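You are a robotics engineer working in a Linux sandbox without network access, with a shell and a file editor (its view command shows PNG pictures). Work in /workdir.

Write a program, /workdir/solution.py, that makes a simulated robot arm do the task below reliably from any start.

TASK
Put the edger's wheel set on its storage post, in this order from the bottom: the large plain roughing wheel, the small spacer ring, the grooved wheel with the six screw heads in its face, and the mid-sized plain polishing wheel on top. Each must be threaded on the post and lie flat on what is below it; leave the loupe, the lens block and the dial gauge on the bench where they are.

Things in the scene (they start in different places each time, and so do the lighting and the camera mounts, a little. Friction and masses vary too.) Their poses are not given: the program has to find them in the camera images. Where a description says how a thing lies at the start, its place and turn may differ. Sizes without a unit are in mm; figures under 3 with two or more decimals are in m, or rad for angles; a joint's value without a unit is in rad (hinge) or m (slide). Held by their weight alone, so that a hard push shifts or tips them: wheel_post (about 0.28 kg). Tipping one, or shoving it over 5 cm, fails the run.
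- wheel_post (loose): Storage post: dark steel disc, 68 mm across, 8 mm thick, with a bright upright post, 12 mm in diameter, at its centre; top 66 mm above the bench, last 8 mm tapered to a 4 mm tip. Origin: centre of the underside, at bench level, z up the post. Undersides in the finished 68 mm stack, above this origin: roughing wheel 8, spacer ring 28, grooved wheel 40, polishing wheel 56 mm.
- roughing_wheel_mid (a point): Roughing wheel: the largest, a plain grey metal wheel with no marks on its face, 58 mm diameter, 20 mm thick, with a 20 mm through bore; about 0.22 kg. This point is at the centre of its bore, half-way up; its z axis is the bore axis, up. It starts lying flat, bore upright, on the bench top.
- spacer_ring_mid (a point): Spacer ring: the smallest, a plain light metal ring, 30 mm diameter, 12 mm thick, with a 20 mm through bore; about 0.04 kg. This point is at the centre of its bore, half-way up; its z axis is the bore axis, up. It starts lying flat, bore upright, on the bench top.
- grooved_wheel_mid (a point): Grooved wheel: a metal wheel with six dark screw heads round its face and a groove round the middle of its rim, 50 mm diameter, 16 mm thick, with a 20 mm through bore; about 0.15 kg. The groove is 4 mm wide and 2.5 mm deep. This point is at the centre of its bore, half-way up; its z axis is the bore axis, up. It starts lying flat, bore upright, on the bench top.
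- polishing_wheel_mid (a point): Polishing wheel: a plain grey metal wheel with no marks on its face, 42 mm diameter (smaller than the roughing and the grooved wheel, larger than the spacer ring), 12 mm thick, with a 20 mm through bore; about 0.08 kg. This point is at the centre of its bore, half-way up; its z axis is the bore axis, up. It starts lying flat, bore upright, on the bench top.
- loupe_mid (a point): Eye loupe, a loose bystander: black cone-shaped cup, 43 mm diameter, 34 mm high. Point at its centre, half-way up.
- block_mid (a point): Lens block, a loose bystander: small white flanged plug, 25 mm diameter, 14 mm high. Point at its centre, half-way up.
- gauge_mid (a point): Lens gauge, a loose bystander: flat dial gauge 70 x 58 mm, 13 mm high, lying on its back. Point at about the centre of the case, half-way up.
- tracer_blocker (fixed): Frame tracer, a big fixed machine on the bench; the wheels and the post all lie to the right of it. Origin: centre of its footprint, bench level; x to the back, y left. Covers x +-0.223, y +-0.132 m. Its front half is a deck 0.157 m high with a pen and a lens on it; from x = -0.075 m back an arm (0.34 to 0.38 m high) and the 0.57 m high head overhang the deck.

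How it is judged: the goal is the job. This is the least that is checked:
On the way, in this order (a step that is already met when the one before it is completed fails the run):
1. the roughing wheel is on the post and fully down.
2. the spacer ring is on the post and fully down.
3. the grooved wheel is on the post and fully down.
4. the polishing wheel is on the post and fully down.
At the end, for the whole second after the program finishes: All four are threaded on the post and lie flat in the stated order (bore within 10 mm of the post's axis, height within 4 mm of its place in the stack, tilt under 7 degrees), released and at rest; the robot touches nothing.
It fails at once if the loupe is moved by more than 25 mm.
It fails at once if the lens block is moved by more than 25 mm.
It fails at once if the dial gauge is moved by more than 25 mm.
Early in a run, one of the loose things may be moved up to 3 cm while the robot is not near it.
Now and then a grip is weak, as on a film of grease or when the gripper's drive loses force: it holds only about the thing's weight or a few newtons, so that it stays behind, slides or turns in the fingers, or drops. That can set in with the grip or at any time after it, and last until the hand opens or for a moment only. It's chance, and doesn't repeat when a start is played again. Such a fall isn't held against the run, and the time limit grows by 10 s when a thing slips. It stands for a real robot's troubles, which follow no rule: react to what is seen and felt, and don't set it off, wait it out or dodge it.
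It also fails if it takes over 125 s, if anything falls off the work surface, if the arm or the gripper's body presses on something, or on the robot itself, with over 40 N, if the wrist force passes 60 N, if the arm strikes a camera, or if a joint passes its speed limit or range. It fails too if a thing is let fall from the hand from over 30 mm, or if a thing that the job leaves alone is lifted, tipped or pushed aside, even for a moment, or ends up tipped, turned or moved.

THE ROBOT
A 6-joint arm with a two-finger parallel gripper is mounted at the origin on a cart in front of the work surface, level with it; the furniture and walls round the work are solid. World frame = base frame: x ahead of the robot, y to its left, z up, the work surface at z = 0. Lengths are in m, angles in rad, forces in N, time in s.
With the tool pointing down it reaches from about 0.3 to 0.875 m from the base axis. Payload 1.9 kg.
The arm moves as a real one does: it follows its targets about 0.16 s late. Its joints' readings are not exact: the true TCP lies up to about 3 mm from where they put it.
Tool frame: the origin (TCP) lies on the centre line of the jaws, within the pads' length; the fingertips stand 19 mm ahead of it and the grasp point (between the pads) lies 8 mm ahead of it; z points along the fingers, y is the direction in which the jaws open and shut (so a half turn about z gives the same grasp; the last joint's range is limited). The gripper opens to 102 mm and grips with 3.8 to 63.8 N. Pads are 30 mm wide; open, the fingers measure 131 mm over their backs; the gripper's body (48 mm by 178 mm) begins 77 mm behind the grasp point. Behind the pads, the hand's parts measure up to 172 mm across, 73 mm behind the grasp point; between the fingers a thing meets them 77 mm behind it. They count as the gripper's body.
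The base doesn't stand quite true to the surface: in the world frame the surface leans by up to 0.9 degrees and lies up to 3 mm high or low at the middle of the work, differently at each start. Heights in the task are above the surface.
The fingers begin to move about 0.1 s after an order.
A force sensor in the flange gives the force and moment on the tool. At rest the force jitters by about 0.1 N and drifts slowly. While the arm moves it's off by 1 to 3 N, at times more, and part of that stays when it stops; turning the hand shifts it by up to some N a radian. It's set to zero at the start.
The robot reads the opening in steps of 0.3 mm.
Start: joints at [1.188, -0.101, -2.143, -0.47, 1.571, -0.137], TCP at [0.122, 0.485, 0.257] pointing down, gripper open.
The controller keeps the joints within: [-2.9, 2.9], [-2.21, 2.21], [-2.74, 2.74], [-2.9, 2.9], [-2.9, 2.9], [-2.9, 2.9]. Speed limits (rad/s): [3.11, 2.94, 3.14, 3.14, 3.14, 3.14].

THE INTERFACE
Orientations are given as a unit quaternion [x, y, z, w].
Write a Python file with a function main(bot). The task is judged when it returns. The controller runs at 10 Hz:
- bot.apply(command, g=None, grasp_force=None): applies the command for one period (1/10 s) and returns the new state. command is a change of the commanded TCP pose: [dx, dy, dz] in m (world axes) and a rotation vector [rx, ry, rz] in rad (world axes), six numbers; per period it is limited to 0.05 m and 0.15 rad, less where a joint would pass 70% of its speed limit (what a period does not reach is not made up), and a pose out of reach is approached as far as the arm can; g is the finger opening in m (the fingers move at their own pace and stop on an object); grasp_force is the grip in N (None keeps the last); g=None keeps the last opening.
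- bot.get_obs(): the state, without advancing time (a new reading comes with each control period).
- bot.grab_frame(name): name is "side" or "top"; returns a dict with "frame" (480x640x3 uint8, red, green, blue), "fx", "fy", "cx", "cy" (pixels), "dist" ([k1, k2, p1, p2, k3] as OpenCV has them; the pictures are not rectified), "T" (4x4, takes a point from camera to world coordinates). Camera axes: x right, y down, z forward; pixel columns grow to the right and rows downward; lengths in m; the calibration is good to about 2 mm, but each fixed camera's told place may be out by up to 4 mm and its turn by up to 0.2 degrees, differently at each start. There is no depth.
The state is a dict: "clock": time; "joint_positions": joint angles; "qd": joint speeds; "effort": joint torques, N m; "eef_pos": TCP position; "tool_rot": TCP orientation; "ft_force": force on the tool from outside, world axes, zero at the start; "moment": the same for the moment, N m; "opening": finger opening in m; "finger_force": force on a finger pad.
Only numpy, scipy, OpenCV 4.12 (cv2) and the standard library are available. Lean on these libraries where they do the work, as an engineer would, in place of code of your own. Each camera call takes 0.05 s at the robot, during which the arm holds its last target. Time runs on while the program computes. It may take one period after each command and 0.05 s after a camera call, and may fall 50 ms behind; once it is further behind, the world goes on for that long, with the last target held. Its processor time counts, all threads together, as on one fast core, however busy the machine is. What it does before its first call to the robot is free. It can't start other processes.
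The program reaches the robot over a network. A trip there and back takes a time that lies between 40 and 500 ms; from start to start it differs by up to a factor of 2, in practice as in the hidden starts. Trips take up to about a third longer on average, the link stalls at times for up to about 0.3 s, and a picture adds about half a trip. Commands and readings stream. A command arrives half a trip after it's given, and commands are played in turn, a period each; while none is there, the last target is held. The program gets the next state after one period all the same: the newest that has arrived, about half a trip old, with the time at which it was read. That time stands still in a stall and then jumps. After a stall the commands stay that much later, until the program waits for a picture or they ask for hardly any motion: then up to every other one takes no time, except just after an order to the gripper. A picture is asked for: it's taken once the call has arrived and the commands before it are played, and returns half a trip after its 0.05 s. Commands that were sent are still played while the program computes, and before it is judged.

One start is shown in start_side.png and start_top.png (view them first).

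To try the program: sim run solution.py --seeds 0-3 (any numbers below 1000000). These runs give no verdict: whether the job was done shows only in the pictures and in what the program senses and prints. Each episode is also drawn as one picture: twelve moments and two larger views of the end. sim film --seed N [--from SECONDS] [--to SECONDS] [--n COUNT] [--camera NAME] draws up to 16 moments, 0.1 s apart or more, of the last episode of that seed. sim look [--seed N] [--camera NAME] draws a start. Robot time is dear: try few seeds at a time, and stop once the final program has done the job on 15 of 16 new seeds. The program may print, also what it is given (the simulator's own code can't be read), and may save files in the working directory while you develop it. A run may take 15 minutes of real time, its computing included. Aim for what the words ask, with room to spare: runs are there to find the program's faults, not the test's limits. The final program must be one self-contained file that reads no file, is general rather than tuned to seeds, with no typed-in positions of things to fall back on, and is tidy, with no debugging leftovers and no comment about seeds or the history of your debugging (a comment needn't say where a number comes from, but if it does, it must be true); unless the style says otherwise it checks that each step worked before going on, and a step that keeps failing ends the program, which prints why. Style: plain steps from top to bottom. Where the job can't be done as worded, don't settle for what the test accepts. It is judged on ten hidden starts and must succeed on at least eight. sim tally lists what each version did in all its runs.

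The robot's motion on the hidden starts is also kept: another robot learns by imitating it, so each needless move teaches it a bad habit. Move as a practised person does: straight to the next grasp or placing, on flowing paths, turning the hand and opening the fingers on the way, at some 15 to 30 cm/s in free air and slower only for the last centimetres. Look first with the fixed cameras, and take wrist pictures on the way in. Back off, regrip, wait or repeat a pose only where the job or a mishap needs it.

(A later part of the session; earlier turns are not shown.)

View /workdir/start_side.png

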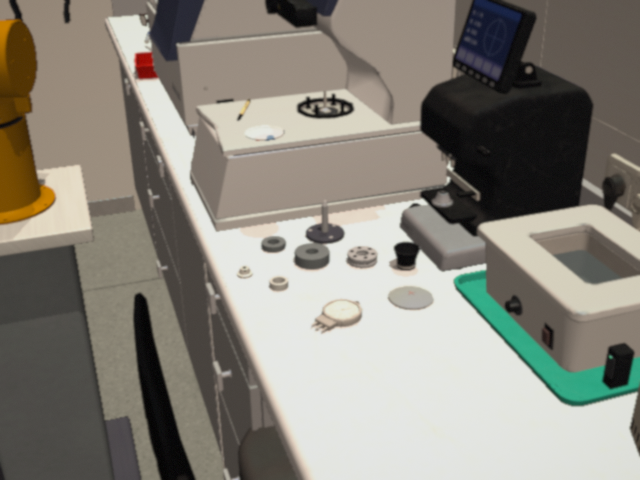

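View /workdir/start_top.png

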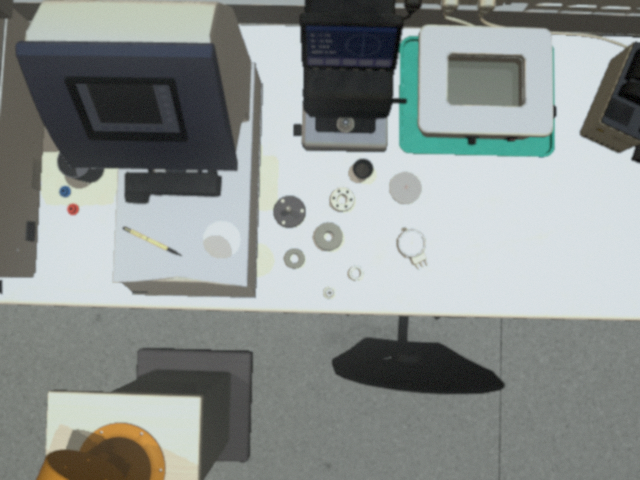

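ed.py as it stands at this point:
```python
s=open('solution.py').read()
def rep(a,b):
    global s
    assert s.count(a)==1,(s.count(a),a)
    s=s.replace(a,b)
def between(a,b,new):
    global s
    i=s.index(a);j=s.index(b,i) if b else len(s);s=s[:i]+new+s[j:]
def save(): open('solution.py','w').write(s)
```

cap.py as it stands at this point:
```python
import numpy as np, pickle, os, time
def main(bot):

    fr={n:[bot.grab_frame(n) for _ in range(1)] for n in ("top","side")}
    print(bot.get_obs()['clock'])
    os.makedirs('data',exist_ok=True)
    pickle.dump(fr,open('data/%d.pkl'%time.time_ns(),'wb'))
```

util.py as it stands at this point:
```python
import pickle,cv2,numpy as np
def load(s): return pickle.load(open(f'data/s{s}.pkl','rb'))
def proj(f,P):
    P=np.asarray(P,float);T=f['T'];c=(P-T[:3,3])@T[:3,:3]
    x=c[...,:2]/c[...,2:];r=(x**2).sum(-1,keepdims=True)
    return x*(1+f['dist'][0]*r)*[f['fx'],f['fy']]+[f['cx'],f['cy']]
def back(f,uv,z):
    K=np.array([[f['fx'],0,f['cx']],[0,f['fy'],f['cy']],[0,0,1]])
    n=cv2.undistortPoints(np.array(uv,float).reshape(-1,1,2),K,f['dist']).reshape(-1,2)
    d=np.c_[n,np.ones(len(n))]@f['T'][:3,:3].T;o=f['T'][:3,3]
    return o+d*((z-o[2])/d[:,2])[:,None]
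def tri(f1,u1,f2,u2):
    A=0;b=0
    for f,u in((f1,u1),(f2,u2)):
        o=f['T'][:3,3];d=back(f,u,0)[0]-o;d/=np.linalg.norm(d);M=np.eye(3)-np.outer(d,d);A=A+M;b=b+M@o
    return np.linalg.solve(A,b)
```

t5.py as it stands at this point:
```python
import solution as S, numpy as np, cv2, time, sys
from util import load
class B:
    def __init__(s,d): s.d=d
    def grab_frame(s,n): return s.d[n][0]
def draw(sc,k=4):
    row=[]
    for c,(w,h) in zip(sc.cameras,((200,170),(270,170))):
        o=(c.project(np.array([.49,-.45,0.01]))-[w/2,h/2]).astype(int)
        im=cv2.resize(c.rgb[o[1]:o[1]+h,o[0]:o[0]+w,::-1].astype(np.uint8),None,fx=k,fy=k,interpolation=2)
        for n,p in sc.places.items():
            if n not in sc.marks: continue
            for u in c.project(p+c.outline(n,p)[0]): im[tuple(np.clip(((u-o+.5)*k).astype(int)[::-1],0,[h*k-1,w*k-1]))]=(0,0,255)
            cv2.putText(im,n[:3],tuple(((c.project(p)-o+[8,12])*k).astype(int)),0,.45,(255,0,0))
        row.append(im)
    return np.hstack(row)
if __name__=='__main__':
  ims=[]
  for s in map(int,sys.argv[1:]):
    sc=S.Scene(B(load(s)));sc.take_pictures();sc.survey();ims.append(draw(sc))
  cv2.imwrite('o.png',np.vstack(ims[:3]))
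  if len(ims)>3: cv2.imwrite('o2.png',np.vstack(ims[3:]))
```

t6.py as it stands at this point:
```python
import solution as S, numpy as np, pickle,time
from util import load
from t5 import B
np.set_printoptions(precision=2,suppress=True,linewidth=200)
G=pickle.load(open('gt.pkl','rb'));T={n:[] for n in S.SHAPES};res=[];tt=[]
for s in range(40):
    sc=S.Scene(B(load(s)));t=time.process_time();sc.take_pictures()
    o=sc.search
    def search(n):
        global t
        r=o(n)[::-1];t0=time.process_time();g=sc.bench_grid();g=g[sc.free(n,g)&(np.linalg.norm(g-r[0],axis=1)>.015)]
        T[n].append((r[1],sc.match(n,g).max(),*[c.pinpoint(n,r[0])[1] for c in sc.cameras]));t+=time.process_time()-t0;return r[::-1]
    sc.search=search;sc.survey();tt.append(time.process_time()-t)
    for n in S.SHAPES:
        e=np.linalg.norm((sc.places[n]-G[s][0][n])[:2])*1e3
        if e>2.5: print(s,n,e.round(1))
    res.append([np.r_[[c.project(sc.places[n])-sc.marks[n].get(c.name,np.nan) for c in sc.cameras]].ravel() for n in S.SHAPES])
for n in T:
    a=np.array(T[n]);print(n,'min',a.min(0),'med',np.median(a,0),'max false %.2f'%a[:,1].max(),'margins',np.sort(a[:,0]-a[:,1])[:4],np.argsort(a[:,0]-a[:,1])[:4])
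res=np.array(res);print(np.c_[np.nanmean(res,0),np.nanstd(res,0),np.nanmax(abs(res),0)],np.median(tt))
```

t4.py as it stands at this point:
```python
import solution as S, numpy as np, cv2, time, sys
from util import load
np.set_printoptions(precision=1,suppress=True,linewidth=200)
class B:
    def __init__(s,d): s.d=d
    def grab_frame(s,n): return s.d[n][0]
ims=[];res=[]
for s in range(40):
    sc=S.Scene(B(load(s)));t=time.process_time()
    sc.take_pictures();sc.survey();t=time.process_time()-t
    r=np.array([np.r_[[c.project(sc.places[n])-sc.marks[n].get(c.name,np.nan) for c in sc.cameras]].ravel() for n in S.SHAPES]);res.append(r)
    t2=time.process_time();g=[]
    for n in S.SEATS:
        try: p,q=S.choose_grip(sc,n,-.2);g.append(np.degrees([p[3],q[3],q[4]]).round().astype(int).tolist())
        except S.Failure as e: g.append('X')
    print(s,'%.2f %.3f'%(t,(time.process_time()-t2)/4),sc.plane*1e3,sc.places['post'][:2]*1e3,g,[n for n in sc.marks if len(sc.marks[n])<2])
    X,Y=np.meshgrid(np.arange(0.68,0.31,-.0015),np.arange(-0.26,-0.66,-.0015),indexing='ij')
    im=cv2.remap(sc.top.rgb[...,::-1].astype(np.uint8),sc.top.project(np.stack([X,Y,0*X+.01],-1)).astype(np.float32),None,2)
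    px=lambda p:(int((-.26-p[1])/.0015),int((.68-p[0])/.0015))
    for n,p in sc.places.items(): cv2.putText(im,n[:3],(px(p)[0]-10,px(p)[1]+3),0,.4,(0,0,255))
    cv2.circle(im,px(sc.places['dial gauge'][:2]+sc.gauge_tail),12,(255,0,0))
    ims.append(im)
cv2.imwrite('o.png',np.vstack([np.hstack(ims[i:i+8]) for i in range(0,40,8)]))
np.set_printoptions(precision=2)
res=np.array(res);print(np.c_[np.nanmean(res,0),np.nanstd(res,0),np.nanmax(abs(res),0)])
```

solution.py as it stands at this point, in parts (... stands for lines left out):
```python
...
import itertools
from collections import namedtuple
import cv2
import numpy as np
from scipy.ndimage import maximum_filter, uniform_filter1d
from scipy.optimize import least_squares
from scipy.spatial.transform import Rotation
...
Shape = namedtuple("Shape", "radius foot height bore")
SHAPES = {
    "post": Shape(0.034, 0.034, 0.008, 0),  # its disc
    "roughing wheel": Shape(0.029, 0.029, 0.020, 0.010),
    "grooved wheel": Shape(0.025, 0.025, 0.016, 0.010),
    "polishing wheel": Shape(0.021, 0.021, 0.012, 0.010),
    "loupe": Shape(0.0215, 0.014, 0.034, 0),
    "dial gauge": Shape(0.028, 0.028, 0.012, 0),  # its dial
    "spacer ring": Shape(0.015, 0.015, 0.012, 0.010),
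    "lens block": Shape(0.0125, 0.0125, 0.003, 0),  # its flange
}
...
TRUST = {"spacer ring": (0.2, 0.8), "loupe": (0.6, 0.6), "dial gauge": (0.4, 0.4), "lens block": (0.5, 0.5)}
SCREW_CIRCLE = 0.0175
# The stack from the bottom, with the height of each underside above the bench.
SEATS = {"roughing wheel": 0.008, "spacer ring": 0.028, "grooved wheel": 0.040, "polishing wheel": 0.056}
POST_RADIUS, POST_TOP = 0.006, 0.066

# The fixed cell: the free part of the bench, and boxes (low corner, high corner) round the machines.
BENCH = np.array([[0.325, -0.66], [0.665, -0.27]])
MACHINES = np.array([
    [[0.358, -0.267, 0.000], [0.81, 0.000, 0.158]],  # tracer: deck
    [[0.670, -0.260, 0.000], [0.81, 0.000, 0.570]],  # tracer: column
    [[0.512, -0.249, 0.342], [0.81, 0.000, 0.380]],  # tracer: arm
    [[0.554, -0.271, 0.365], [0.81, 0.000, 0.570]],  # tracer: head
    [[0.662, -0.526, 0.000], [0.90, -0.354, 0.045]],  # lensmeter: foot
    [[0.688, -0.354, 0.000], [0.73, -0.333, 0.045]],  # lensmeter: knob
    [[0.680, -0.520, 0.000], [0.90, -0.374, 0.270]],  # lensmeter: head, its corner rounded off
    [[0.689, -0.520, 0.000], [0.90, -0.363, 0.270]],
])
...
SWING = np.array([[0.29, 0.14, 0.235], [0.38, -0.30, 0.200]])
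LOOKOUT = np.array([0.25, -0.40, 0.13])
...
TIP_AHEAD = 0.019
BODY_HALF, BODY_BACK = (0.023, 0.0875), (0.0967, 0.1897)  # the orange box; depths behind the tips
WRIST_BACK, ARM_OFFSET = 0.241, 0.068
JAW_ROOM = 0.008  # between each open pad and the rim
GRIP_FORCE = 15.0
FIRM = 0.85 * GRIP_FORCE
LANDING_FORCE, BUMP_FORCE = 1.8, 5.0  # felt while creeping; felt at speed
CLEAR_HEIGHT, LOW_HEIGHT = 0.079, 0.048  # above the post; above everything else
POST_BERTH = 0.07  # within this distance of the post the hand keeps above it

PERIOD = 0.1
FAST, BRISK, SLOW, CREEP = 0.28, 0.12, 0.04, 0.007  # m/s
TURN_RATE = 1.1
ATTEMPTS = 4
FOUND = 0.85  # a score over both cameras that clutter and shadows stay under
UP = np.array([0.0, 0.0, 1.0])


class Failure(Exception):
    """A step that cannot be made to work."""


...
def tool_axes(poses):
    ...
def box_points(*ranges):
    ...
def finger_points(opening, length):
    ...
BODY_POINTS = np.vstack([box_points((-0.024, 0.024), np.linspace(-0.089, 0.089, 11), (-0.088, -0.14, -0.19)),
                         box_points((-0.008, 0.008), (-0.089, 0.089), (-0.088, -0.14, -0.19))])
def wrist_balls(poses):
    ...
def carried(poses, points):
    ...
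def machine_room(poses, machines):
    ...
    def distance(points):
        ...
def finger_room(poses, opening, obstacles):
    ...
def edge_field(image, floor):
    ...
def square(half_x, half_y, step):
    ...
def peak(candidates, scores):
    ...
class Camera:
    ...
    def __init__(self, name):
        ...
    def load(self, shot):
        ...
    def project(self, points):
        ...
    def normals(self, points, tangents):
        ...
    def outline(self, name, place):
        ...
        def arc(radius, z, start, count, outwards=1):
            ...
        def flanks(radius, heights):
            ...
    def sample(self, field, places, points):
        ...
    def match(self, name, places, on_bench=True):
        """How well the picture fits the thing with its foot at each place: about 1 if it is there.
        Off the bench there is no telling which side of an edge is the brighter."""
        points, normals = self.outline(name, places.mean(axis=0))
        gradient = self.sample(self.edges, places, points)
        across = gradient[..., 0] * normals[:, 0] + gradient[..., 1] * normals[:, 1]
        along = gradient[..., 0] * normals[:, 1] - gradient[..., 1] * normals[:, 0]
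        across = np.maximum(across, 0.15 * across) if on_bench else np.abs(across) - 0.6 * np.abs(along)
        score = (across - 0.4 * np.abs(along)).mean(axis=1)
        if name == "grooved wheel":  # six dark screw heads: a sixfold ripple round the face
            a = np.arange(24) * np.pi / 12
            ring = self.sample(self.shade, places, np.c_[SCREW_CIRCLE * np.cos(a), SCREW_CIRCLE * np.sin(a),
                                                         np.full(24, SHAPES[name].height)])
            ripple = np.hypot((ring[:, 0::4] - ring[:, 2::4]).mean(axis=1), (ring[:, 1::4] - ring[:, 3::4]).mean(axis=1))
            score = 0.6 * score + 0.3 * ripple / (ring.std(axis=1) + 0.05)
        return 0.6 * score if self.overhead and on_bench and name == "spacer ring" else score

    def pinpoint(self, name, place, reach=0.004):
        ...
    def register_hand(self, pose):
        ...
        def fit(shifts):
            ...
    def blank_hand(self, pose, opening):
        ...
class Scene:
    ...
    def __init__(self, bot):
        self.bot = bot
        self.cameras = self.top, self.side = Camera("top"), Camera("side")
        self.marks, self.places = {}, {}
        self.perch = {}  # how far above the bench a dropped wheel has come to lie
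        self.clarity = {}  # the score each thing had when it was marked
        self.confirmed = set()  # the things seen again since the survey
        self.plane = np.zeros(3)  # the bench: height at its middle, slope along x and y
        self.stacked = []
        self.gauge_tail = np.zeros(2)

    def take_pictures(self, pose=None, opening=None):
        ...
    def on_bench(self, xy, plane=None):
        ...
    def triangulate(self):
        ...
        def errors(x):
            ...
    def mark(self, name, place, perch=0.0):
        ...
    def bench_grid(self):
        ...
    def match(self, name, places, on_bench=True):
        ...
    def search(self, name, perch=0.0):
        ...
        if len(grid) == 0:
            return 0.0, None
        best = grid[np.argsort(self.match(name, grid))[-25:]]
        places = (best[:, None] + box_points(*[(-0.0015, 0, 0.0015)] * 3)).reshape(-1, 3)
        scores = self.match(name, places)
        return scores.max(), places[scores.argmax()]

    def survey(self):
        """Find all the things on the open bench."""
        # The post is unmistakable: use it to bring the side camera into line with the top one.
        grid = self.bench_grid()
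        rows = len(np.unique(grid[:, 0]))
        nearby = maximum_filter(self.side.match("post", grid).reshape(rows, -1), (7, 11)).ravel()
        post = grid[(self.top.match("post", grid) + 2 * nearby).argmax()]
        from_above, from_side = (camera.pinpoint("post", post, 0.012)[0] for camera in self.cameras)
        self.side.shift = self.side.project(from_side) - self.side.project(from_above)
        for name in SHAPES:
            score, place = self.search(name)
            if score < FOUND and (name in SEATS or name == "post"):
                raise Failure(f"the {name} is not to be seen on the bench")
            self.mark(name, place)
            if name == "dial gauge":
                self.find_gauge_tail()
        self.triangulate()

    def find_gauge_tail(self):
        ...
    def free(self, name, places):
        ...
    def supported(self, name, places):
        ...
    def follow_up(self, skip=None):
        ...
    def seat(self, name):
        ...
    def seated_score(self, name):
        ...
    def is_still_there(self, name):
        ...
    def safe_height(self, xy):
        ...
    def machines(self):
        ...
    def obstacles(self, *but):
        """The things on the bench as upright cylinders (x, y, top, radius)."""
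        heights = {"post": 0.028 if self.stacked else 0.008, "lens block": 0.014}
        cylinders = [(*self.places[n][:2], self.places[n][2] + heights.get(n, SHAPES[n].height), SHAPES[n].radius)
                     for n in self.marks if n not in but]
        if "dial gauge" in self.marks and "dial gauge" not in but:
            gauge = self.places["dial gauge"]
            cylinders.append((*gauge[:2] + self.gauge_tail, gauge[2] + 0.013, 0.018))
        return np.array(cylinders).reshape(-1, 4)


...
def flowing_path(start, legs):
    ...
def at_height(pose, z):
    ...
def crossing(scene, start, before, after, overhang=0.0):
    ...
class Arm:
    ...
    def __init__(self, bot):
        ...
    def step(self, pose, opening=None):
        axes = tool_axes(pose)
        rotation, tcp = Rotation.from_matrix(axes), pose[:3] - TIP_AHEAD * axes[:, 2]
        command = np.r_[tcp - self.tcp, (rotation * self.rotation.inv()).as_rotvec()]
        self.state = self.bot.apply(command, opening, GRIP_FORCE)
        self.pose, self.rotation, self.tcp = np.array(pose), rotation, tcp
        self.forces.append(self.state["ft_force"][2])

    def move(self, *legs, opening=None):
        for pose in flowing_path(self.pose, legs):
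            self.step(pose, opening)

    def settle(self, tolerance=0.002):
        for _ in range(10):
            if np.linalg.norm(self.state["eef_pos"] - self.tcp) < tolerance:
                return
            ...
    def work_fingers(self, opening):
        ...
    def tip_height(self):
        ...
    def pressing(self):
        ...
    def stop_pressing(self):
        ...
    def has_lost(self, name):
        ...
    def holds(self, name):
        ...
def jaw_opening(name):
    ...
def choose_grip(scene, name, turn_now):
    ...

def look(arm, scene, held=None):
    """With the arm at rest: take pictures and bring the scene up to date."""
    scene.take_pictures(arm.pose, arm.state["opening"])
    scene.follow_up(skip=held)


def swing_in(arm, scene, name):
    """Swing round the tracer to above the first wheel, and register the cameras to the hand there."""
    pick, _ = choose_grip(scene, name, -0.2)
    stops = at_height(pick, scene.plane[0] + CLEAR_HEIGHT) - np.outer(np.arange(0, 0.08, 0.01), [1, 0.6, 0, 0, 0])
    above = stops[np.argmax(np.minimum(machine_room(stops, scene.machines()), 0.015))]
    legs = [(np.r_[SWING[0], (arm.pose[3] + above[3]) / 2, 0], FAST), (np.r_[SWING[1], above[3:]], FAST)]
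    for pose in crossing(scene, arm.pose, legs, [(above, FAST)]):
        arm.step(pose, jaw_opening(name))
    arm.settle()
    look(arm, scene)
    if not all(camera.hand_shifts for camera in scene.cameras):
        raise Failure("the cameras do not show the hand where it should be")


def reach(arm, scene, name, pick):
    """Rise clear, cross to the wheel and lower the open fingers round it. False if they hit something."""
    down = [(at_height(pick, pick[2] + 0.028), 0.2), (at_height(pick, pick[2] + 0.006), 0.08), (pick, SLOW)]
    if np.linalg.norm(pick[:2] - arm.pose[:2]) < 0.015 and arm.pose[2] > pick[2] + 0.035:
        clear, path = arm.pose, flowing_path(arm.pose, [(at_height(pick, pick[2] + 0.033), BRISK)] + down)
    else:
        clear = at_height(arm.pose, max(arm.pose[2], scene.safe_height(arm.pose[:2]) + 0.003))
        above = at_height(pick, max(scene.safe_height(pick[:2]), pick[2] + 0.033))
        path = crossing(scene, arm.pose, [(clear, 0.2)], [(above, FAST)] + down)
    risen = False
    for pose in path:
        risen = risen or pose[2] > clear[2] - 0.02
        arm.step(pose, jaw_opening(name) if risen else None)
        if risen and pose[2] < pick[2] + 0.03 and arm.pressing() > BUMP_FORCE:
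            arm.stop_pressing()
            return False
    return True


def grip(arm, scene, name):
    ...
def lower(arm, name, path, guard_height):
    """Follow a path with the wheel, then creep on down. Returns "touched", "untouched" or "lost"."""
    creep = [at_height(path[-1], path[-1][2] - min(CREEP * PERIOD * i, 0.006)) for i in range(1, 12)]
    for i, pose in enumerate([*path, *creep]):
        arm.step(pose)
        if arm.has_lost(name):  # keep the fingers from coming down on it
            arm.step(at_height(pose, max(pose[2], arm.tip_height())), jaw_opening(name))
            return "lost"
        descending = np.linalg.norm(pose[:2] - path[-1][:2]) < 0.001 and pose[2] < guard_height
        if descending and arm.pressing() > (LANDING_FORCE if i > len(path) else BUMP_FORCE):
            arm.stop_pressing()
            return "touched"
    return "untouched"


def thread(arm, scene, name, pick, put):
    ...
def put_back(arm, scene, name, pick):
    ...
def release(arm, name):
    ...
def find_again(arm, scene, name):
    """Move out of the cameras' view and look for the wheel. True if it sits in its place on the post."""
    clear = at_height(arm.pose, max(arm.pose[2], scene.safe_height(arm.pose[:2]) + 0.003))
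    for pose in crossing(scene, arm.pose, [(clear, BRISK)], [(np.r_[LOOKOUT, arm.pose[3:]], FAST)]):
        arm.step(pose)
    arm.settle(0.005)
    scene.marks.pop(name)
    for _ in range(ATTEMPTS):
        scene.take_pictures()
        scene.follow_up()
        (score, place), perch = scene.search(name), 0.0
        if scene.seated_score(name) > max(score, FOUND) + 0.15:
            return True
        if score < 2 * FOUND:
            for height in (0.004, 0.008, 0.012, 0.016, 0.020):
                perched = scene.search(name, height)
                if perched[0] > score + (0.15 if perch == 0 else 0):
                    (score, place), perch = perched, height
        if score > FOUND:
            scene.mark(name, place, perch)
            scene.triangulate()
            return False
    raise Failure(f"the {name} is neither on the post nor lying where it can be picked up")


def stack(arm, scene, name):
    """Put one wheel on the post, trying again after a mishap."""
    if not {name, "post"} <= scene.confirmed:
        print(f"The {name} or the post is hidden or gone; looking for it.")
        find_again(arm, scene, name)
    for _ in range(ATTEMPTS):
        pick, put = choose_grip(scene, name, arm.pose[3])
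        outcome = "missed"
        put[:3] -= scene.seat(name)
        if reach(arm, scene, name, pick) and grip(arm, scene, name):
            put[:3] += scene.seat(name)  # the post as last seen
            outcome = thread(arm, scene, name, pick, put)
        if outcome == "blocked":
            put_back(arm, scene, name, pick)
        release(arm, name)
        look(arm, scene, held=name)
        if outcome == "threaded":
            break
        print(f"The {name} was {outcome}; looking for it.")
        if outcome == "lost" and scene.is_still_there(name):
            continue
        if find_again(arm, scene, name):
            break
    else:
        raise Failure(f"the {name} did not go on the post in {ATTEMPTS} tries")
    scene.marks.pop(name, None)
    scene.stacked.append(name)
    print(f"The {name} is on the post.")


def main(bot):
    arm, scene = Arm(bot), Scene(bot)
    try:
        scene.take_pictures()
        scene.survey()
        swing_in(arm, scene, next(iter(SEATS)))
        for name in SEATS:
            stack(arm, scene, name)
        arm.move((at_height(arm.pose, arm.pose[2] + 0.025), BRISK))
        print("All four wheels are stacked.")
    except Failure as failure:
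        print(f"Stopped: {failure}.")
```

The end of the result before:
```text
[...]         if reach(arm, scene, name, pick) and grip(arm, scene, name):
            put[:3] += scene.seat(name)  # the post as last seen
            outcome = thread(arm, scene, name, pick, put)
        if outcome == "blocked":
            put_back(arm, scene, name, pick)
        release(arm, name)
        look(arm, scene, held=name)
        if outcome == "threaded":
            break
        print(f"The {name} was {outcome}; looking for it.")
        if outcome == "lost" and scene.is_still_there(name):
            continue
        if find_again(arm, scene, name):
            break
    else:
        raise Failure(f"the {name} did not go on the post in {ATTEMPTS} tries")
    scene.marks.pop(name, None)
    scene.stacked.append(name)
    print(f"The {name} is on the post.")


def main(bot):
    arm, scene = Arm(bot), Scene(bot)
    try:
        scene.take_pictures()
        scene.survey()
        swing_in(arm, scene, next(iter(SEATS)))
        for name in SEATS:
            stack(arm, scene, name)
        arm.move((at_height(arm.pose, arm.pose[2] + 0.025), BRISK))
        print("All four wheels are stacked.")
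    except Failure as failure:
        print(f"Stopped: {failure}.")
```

```bash
cd /workdir; python3 - <<'E'
from ed import *
rep("min(CREEP * PERIOD * i, 0.006)","min(CREEP * PERIOD * i, 0.005)")
rep("FOUND = 0.85  # a score over both cameras that clutter and shadows stay under\n","FAINT, FOUND, PLAIN = 0.6, 0.85, 1.2  # outline scores over both cameras: worth a try, likely, beyond doubt\n")
rep("if score < FOUND and (name in SEATS","if score < FAINT and (name in SEATS")
rep('''            ripple = np.hypot((ring[:, 0::4] - ring[:, 2::4]).mean(axis=1), (ring[:, 1::4] - ring[:, 3::4]).mean(axis=1))
''','''            ripple = np.hypot(ring @ np.cos(6 * a), ring @ np.sin(6 * a)) / 6
''')
rep('''    def move(self, *legs, opening=None):
        for pose in flowing_path(self.pose, legs):
''','''    def follow(self, path, opening=None):
        for pose in path:
''')
rep('''    for pose in crossing(scene, arm.pose, legs, [(above, FAST)]):
        arm.step(pose, jaw_opening(name))
''','''    arm.follow(crossing(scene, arm.pose, legs, [(above, FAST)]), jaw_opening(name))
''')
rep("        clear = at_height(arm.pose, max(arm.pose[2], scene.safe_height(arm.pose[:2]) + 0.003))\n        above","        clear = raised(arm, scene)\n        above")
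rep("def swing_in",'''def raised(arm, scene):
    """The hand's pose, lifted as far as it needs to be to move off."""
    return at_height(arm.pose, max(arm.pose[2], scene.safe_height(arm.pose[:2]) + 0.003))


def swing_in''')
between("    clear = at_height(arm.pose, max(arm.pose[2], scene.safe_height(arm.pose[:2]) + 0.003))\n    for pose","def stack(",'''    arm.follow(crossing(scene, arm.pose, [(raised(arm, scene), BRISK)], [(np.r_[LOOKOUT, arm.pose[3:]], FAST)]))
    arm.settle(0.005)
    del scene.marks[name]
    for enough in (FOUND, FOUND, FAINT):  # a dropped wheel may still be rolling
        scene.take_pictures()
        scene.follow_up()
        score, place, perch = scene.search_fallen(name)
        if scene.seated_score(name) > min(max(score, FOUND) + 0.1, PLAIN):
            return True
        if score > enough:
            scene.mark(name, place, perch)
            scene.triangulate()
            return False
    raise Failure(f"the {name} is neither on the post nor lying where it can be picked up")


''')
rep('''    def survey(self):''','''    def search_fallen(self, name):
        """The score, place and perch of the best fit for a wheel that may have landed on something."""
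        flat = (*self.search(name), 0.0)
        if flat[0] > 1.5 * PLAIN:
            return flat
        perched = max(((*self.search(name, perch), perch) for perch in (0.004, 0.008, 0.012, 0.016, 0.020)),
                      key=lambda found: found[0])
        return perched if perched[0] > max(flat[0] + 0.15, PLAIN) else flat

    def survey(self):''')
rep("        arm.move((at_height(arm.pose, arm.pose[2] + 0.025), BRISK))\n","        arm.follow(flowing_path(arm.pose, [(raised(arm, scene), BRISK)]))\n")
rep("    scene.stacked.append(name)\n","    scene.stack_begun = True\n")
rep("        self.stacked = []\n","        self.stack_begun = False\n")
rep("0.028 if self.stacked else","0.028 if self.stack_begun else")
rep('''        outcome = "missed"
        put[:3] -= scene.seat(name)
        if reach(arm, scene, name, pick) and grip(arm, scene, name):
            put[:3] += scene.seat(name)  # the post as last seen
''','''        outcome, planned_seat = "missed", scene.seat(name)
        if reach(arm, scene, name, pick) and grip(arm, scene, name):
            put[:3] += scene.seat(name) - planned_seat  # the post as last seen
''')
save()
E
for s in $(seq 40 79); do sim run cap.py --seeds $s >/dev/null; mv data/17*.pkl data/s$s.pkl; done
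sed -i 's/for s in range(40)/for s in range(40,80)/' t4.py; python3 t4.py | grep "X\|\['"
cat > t8.py <<'E'
import solution as S, numpy as np
from util import load
from t5 import B
np.set_printoptions(precision=2,suppress=True,linewidth=200)
T={n:[] for n in S.SEATS}
for s in range(80):
    sc=S.Scene(B(load(s)));sc.take_pictures();sc.survey()
    for n in S.SEATS:
        m=sc.marks.pop(n);f=sc.search(n);p=max(sc.search(n,h)[0] for h in(.004,.008,.012,.016,.02));sc.marks[n]=m;T[n].append((f[0],p,f[0]-p))
for n in T: a=np.array(T[n]);print(n,np.sort(a[:,0])[:4],np.argsort(a[:,0])[:4],np.sort(a[:,1])[-4:],np.sort(a[:,2])[:4])
E
python3 t8.py
```

View /workdir/o.png

```text
60 0.27 0.024 [-0.2  1.   5.7] [ 413.2 -389.5] [[-12, -12, 0], [-12, -12, 0], [0, 0, 0], [-12, -12, 0]] ['dial gauge']
62 0.29 0.022 [-0.1  0.2 -2.8] [ 525.2 -357.2] [[-12, -12, 0], [-12, -12, 0], [-42, -42, 20], [-12, -12, 0]] ['spacer ring']
64 0.26 0.029 [ -0.5 -13.3   7.7] [ 554.3 -461.2] [[-12, -12, 0], [-12, -12, 0], [-12, -12, 0], [-12, -12, 0]] ['spacer ring']
77 0.26 0.028 [ -1.6  -8.  -13.5] [ 482.9 -491.1] [[-12, -12, 0], [-12, -12, 0], [-12, -12, 0], [-12, -12, 0]] ['dial gauge']
roughing wheel [2.05 2.13 2.21 2.28] [20 50 67 74] [1.15 1.16 1.18 1.19] [0.97 1.05 1.17 1.18]
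spacer ring [0.95 0.99 1.05 1.1 ] [66 76 32 12] [0.94 0.97 1.01 1.03] [0.07 0.12 0.22 0.23]
grooved wheel [1.6  1.86 1.9  1.9 ] [67 15 31 74] [1.05 1.07 1.09 1.24] [0.59 0.8  0.91 0.92]
polishing wheel [1.85 2.   2.13 2.16] [20 74 30 11] [1.28 1.3  1.45 1.47] [0.4  0.9  0.96 1.09]
```

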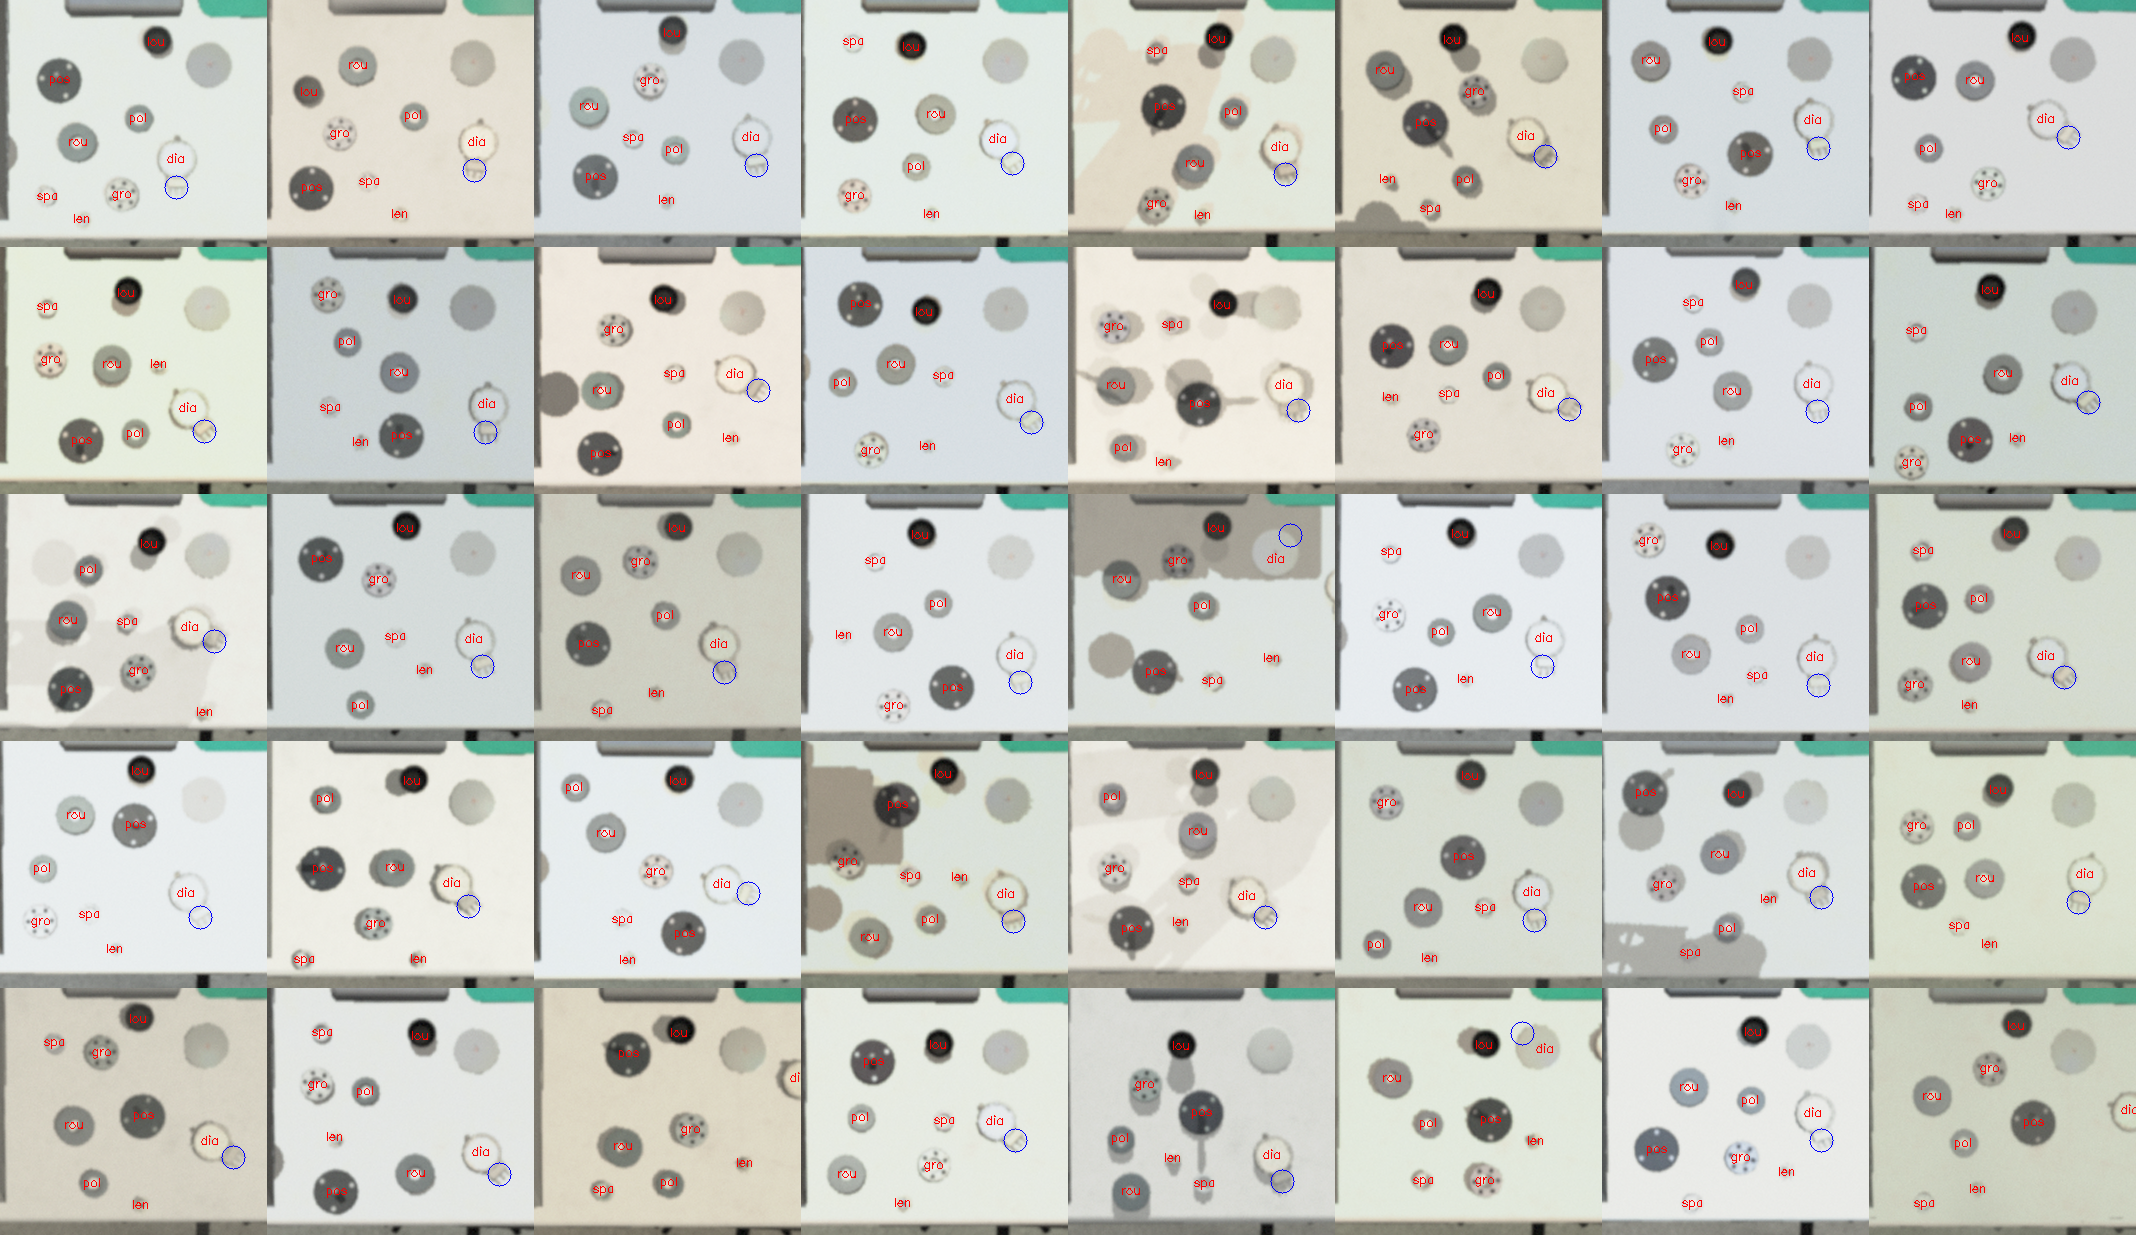

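```bash
cd /workdir; sed -i 's/\[\[0.325, -0.66\]/[[0.325, -0.73]/' solution.py; python3 t4.py | grep "X\|\['"; sed -i 's/for s in range(40)/for s in range(40,80)/' dry.py; python3 dry.py; python3 t6.py | grep -v 'gauge [0-9]\|block [0-9]' | head -4; awk 'length>120' solution.py; sed -n 284,500p solution.py
```

```text
59 0.31 0.024 [ -1.7  -6.2 -15.1] [ 390.3 -485.6] [[-12, -12, 0], [-6, -6, 0], [-12, -12, 0], [-12, -12, 0]] ['lens block']
62 0.24 0.023 [-0.   0.2 -2.9] [ 525.3 -357.2] [[-12, -12, 0], [-12, -12, 0], [-42, -42, 20], [-12, -12, 0]] ['spacer ring']
64 0.25 0.022 [ -0.7 -13.3   7.9] [ 554.3 -461.1] [[-12, -12, 0], [-12, -12, 0], [-12, -12, 0], [-12, -12, 0]] ['spacer ring']
[[62.     3.     4.097  6.824  7.257  0.028  0.11  20.    22.8  ]
 [62.     5.     4.098  8.854  7.181  0.028  0.11  20.    22.7  ]
 [62.     0.     4.098  8.854  7.181  0.028  0.11  20.    22.7  ]
 [62.     2.     4.098  8.854  7.181  0.028  0.11  20.    22.7  ]
 [62.     4.     4.75   8.854  7.181  0.028  0.11   0.    22.9  ]
 [62.     1.     5.223  9.     7.041  0.028  0.11   0.    22.5  ]
 [66.     3.     7.228  9.     7.558  0.028  0.11   0.    23.6  ]
 [66.     0.     7.228  9.     8.314  0.028  0.11   0.    23.5  ]]
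[[73.     4.     8.096  5.536  7.126  0.028  0.11   0.    23.7  ]
 [56.     1.    12.45   5.914  6.796  0.027  0.11   0.    22.8  ]
 [52.     5.    13.567  6.017  7.289  0.028  0.11  20.    22.7  ]
 [56.     4.    23.306  6.097  7.231  0.028  0.11   0.    22.5  ]
 [56.     3.    23.306  6.097  7.974  0.028  0.11   0.    22.5  ]
 [56.     2.    18.645  6.097  7.231  0.028  0.11   0.    22.4  ]
 [56.     0.    23.306  6.097  7.231  0.028  0.11   0.    22.4  ]
 [65.     2.    11.054  6.113  7.858  0.028  0.11   0.    22.4  ]]
[[56.     1.    12.45   5.914  6.796  0.027  0.11   0.    22.8  ]
 [78.     5.    29.043  8.796  6.965  0.028  0.11   0.    22.6  ]
 [59.     3.    11.05   7.863  6.975  0.028  0.11   0.    23.1  ]
 [59.     4.    11.493  7.863  6.975  0.028  0.11   0.    22.8  ]
 [59.     2.    11.493  7.863  6.975  0.028  0.11   0.    22.6  ]
 [59.     0.    11.493  7.863  6.975  0.028  0.11   0.    22.6  ]
 [77.     5.    24.667  8.84   6.977  0.028  0.11   0.    22.4  ]
 [49.     1.     9.821  6.242  7.     0.028  0.11   0.    23.6  ]]
240 [ 0.029  0.11  26.    24.6  ]
(array([ 0.,  8., 14., 20., 26.]), array([196,  17,  15,   6,   6])) [22.2 22.7 23.6 24.6]
2 grooved wheel 3.1
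11 spacer ring 2.8
30 grooved wheel 3.8
post min [2.42 1.23 1.4  0.85] med [2.62 1.59 1.53 1.1 ] max false 1.87 margins [0.64 0.66 0.67 0.71] [16  2  3 20]
            gradient = cv2.remap(orange, moved.astype(np.float32), None, cv2.INTER_LINEAR)
            return np.einsum("spi,pi->s", gradient, normals) / len(points)

        coarse = square(10, 10, 1.0)
        fine = coarse[fit(coarse).argmax()] + square(2, 2, 0.2)
        offset, score = peak(fine, fit(fine))
        if score < 0.15:
            return False
        self.hand_shifts.append(self.shift + offset)
        self.shift = np.mean(self.hand_shifts[-3:], axis=0)
        return True

    def blank_hand(self, pose, opening):
        """Drop the edges that the hand and wrist cover."""
        wrist = wrist_balls(pose[None])[0]
        parts = [carried(pose[None], part)[0] for part in (BODY_POINTS, *finger_points(opening, 0.09))]
        parts.append((wrist[:, None] + 0.028 * box_points(*[(-1, 1)] * 3)).reshape(-1, 3))
        for part in parts:
            cv2.fillConvexPoly(self.edges, cv2.convexHull(self.project(part).round().astype(np.int32)), (0, 0))


class Scene:
    """Where the things are. `marks` keeps each one's pixel in each camera; `places` follows from them."""

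    def __init__(self, bot):
        self.bot = bot
        self.cameras = self.top, self.side = Camera("top"), Camera("side")
        self.marks, self.places = {}, {}
        self.perch = {}  # how far above the bench a dropped wheel has come to lie
        self.clarity = {}  # the score each thing had when it was marked
        self.confirmed = set()  # the things seen again since the survey
        self.plane = np.zeros(3)  # the bench: height at its middle, slope along x and y
        self.stack_begun = False
        self.gauge_tail = np.zeros(2)

    def take_pictures(self, pose=None, opening=None):
        """New pictures. With the hand at rest in view at a pose, the cameras are registered to it."""
        shots = [self.bot.grab_frame(camera.name) for camera in self.cameras]
        for camera, shot in zip(self.cameras, shots):
            camera.load(shot)
            if pose is not None:
                camera.register_hand(pose)
                camera.blank_hand(pose, opening)
        if self.marks:
            self.triangulate()

    def on_bench(self, xy, plane=None):
        plane = self.plane if plane is None else plane
        return np.concatenate([xy, plane[0] + (xy - BENCH.mean(axis=0)) @ plane[1:, None]], axis=-1)

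    def triangulate(self):
        """Fit the places and the bench's plane to all marks."""
        names = list(self.marks)
        pixels = np.array([[self.marks[n].get(c.name, (np.nan, np.nan)) for n in names] for c in self.cameras])
        trust = np.array([TRUST.get(n, (1, 1)) for n in names]).T
        perches = np.outer([self.perch[n] for n in names], UP)

        def errors(x):
            places = self.on_bench(x[3:].reshape(-1, 2), x[:3]) + perches
            misses = np.nan_to_num([c.project(places) for c in self.cameras] - pixels) * trust[..., None]
            return np.r_[misses.ravel() / 0.3, x[:3] / [0.01, 0.01, 0.01]]

        start = np.r_[self.plane, np.ravel([self.places[n][:2] for n in names])]
        x = least_squares(errors, start, loss="soft_l1", x_scale=0.01, ftol=1e-3).x
        self.plane = x[:3]
        self.places.update(zip(names, self.on_bench(x[3:].reshape(-1, 2)) + perches))

    def mark(self, name, place, perch=0.0):
        """Record a thing found near a place, in the cameras that see it well."""
        found = {camera: camera.pinpoint(name, place) for camera in self.cameras}
        enough = min(0.45, max(score for _, score in found.values()))
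        self.marks[name] = {camera.name: camera.project(best) for camera, (best, score) in found.items()
                            if score >= enough}
        self.places[name], self.perch[name] = place, perch
        self.clarity[name] = sum(score for _, score in found.values())

    def bench_grid(self):
        return self.on_bench(BENCH.mean(axis=0) + square(*np.diff(BENCH, axis=0)[0] / 2, 0.004))

    def match(self, name, places, on_bench=True):
        return sum(np.maximum(camera.match(name, places, on_bench), 0) for camera in self.cameras)

    def search(self, name, perch=0.0):
        """The score and place of the best fit for a thing on the bench, or perched on other things."""
        grid = self.bench_grid() + perch * UP
        grid = grid[self.free(name, grid) if perch == 0 else self.supported(name, grid)]
        if len(grid) == 0:
            return 0.0, None
        best = grid[np.argsort(self.match(name, grid))[-25:]]
        places = (best[:, None] + box_points(*[(-0.0015, 0, 0.0015)] * 3)).reshape(-1, 3)
        scores = self.match(name, places)
        return scores.max(), places[scores.argmax()]

    def search_fallen(self, name):
        """The score, place and perch of the best fit for a wheel that may have landed on something."""
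        flat = (*self.search(name), 0.0)
        if flat[0] > 1.5 * PLAIN:
            return flat
        perched = max(((*self.search(name, perch), perch) for perch in (0.004, 0.008, 0.012, 0.016, 0.020)),
                      key=lambda found: found[0])
        return perched if perched[0] > max(flat[0] + 0.15, PLAIN) else flat

    def survey(self):
        """Find all the things on the open bench."""
        # The post is unmistakable: use it to bring the side camera into line with the top one.
        grid = self.bench_grid()
        rows = len(np.unique(grid[:, 0]))
        nearby = maximum_filter(self.side.match("post", grid).reshape(rows, -1), (7, 11)).ravel()
        post = grid[(self.top.match("post", grid) + 2 * nearby).argmax()]
        from_above, from_side = (camera.pinpoint("post", post, 0.012)[0] for camera in self.cameras)
        self.side.shift = self.side.project(from_side) - self.side.project(from_above)
        for name in SHAPES:
            score, place = self.search(name)
            if score < FAINT and (name in SEATS or name == "post"):
                raise Failure(f"the {name} is not to be seen on the bench")
            self.mark(name, place)
            if name == "dial gauge":
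                self.find_gauge_tail()
        self.triangulate()

    def find_gauge_tail(self):
        """The gauge's feelers stick out from its dial on the side with the most edges."""
        angles = np.radians(np.arange(0, 360, 5))
        directions = np.c_[np.cos(angles), np.sin(angles), 0 * angles]
        rays = self.places["dial gauge"] + directions[:, None] * np.linspace(0.036, 0.052, 6)[:, None]
        gradient = cv2.remap(self.top.edges, self.top.project(rays).astype(np.float32), None, cv2.INTER_LINEAR)
        busy = uniform_filter1d(np.linalg.norm(gradient, axis=-1).mean(axis=1), 9, mode="wrap")
        self.gauge_tail = 0.042 * directions[busy.argmax(), :2]

    def free(self, name, places):
        """Which places the thing could take without overlapping another."""
        x, y, _, radius = self.obstacles(name).T
        return (np.hypot(places[:, [0]] - x, places[:, [1]] - y) > radius + SHAPES[name].foot - 0.008).all(axis=1)

    def supported(self, name, places):
        """At which places above the bench the thing would lean or lie on another."""
        x, y, top, radius = self.obstacles(name).T
        distance = np.hypot(places[:, [0]] - x, places[:, [1]] - y)
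        resting = (distance < radius + SHAPES[name].foot) & (places[:, [2]] < top + 0.003)
        inside = (distance < radius) & (places[:, [2]] < top - 0.006)
        return resting.any(axis=1) & ~inside.any(axis=1)

    def follow_up(self, skip=None):
        """Check that each thing on the bench is still in its place, and follow any that has moved."""
        offsets = square(0.036, 0.036, 0.002)
        close = np.linalg.norm(offsets, axis=1) < 0.003
        for name in [name for name in self.marks if name != skip]:
            places = self.on_bench(self.places[name][:2] + offsets)
            scores = np.where(close | self.free(name, places), self.match(name, places), 0)
            here, best = scores[close].max(), scores.max()
            moved = best > max(FOUND if name in TRUST else 0.7, 1.5 * here + 0.15)
            if moved:
                print(f"The {name} has moved.")
            if moved or here > max(0.5, 0.85 * best):
                self.confirmed.add(name)
            if moved or here > self.clarity[name] + 0.3:
                self.mark(name, places[scores.argmax()])
                self.triangulate()

    def seat(self, name):
        """Where the wheel's underside belongs on the post."""
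        return self.places["post"] + SEATS[name] * UP

    def seated_score(self, name):
        """How well the pictures fit the wheel lying at its place in the stack."""
        places = self.seat(name) + box_points(*[np.linspace(-0.005, 0.005, 11)] * 2, (-0.001, 0, 0.001))
        return self.match(name, places, on_bench=False).max()

    def is_still_there(self, name):
        """Whether the side camera shows the wheel lying where it lay. If so, it is marked afresh."""
        place, score = self.side.pinpoint(name, self.places[name])
        if score < 0.7 or np.linalg.norm(place - self.places[name]) > 0.004:
            return False
        self.mark(name, place, self.perch[name])
        self.triangulate()
        return True

    def safe_height(self, xy):
        """The least height at which to travel: above all things, and rising towards the post."""
        beyond = np.linalg.norm(xy - self.places["post"][:2], axis=-1) - POST_BERTH
        return self.on_bench(xy)[..., 2] + np.clip(CLEAR_HEIGHT - 0.5 * beyond, LOW_HEIGHT, CLEAR_HEIGHT)

    def machines(self):
        """The machines' boxes, leaning with the bench they stand on."""
        low, high = MACHINES[:, 0], MACHINES[:, 1]
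        height = np.where(low[:, 2] > 0, low[:, 2], np.minimum(high[:, 2], 0.2))
        shift = np.c_[-np.outer(height, self.plane[1:]), self.on_bench(low[:, :2])[:, 2]]
        return MACHINES + shift[:, None]

    def obstacles(self, *but):
        """The things on the bench as upright cylinders (x, y, top, radius)."""
        heights = {"post": 0.028 if self.stack_begun else 0.008, "lens block": 0.014}
        cylinders = [(*self.places[n][:2], self.places[n][2] + heights.get(n, SHAPES[n].height), SHAPES[n].radius)
                     for n in self.marks if n not in but]
        if "dial gauge" in self.marks and "dial gauge" not in but:
            gauge = self.places["dial gauge"]
            cylinders.append((*gauge[:2] + self.gauge_tail, gauge[2] + 0.013, 0.018))
        return np.array(cylinders).reshape(-1, 4)


# ------------------------------------------------------------------ moving

def flowing_path(start, legs):
    """One pose per period along legs (pose, speed), with the corners rounded and the speed ramped."""
    poses = np.array([start] + [pose for pose, _ in legs])
    steps = np.diff(poses, axis=0)
    durations = np.maximum(np.linalg.norm(steps[:, :3], axis=1) / [speed for _, speed in legs],
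                           np.linalg.norm(steps[:, 3:], axis=1) / TURN_RATE)
    times = np.r_[0, np.cumsum(durations + 1e-6)]
    fine, blend = PERIOD / 5, 0.4
    clock = np.arange(-blend / 2, times[-1] + blend / 2 + PERIOD, fine)
    path = np.stack([np.interp(clock, times, column) for column in poses.T], -1)
    return uniform_filter1d(path, round(blend / fine) + 1, axis=0, mode="nearest")[5::5]


def at_height(pose, z):
    return np.r_[pose[:2], z, pose[3:]]
```

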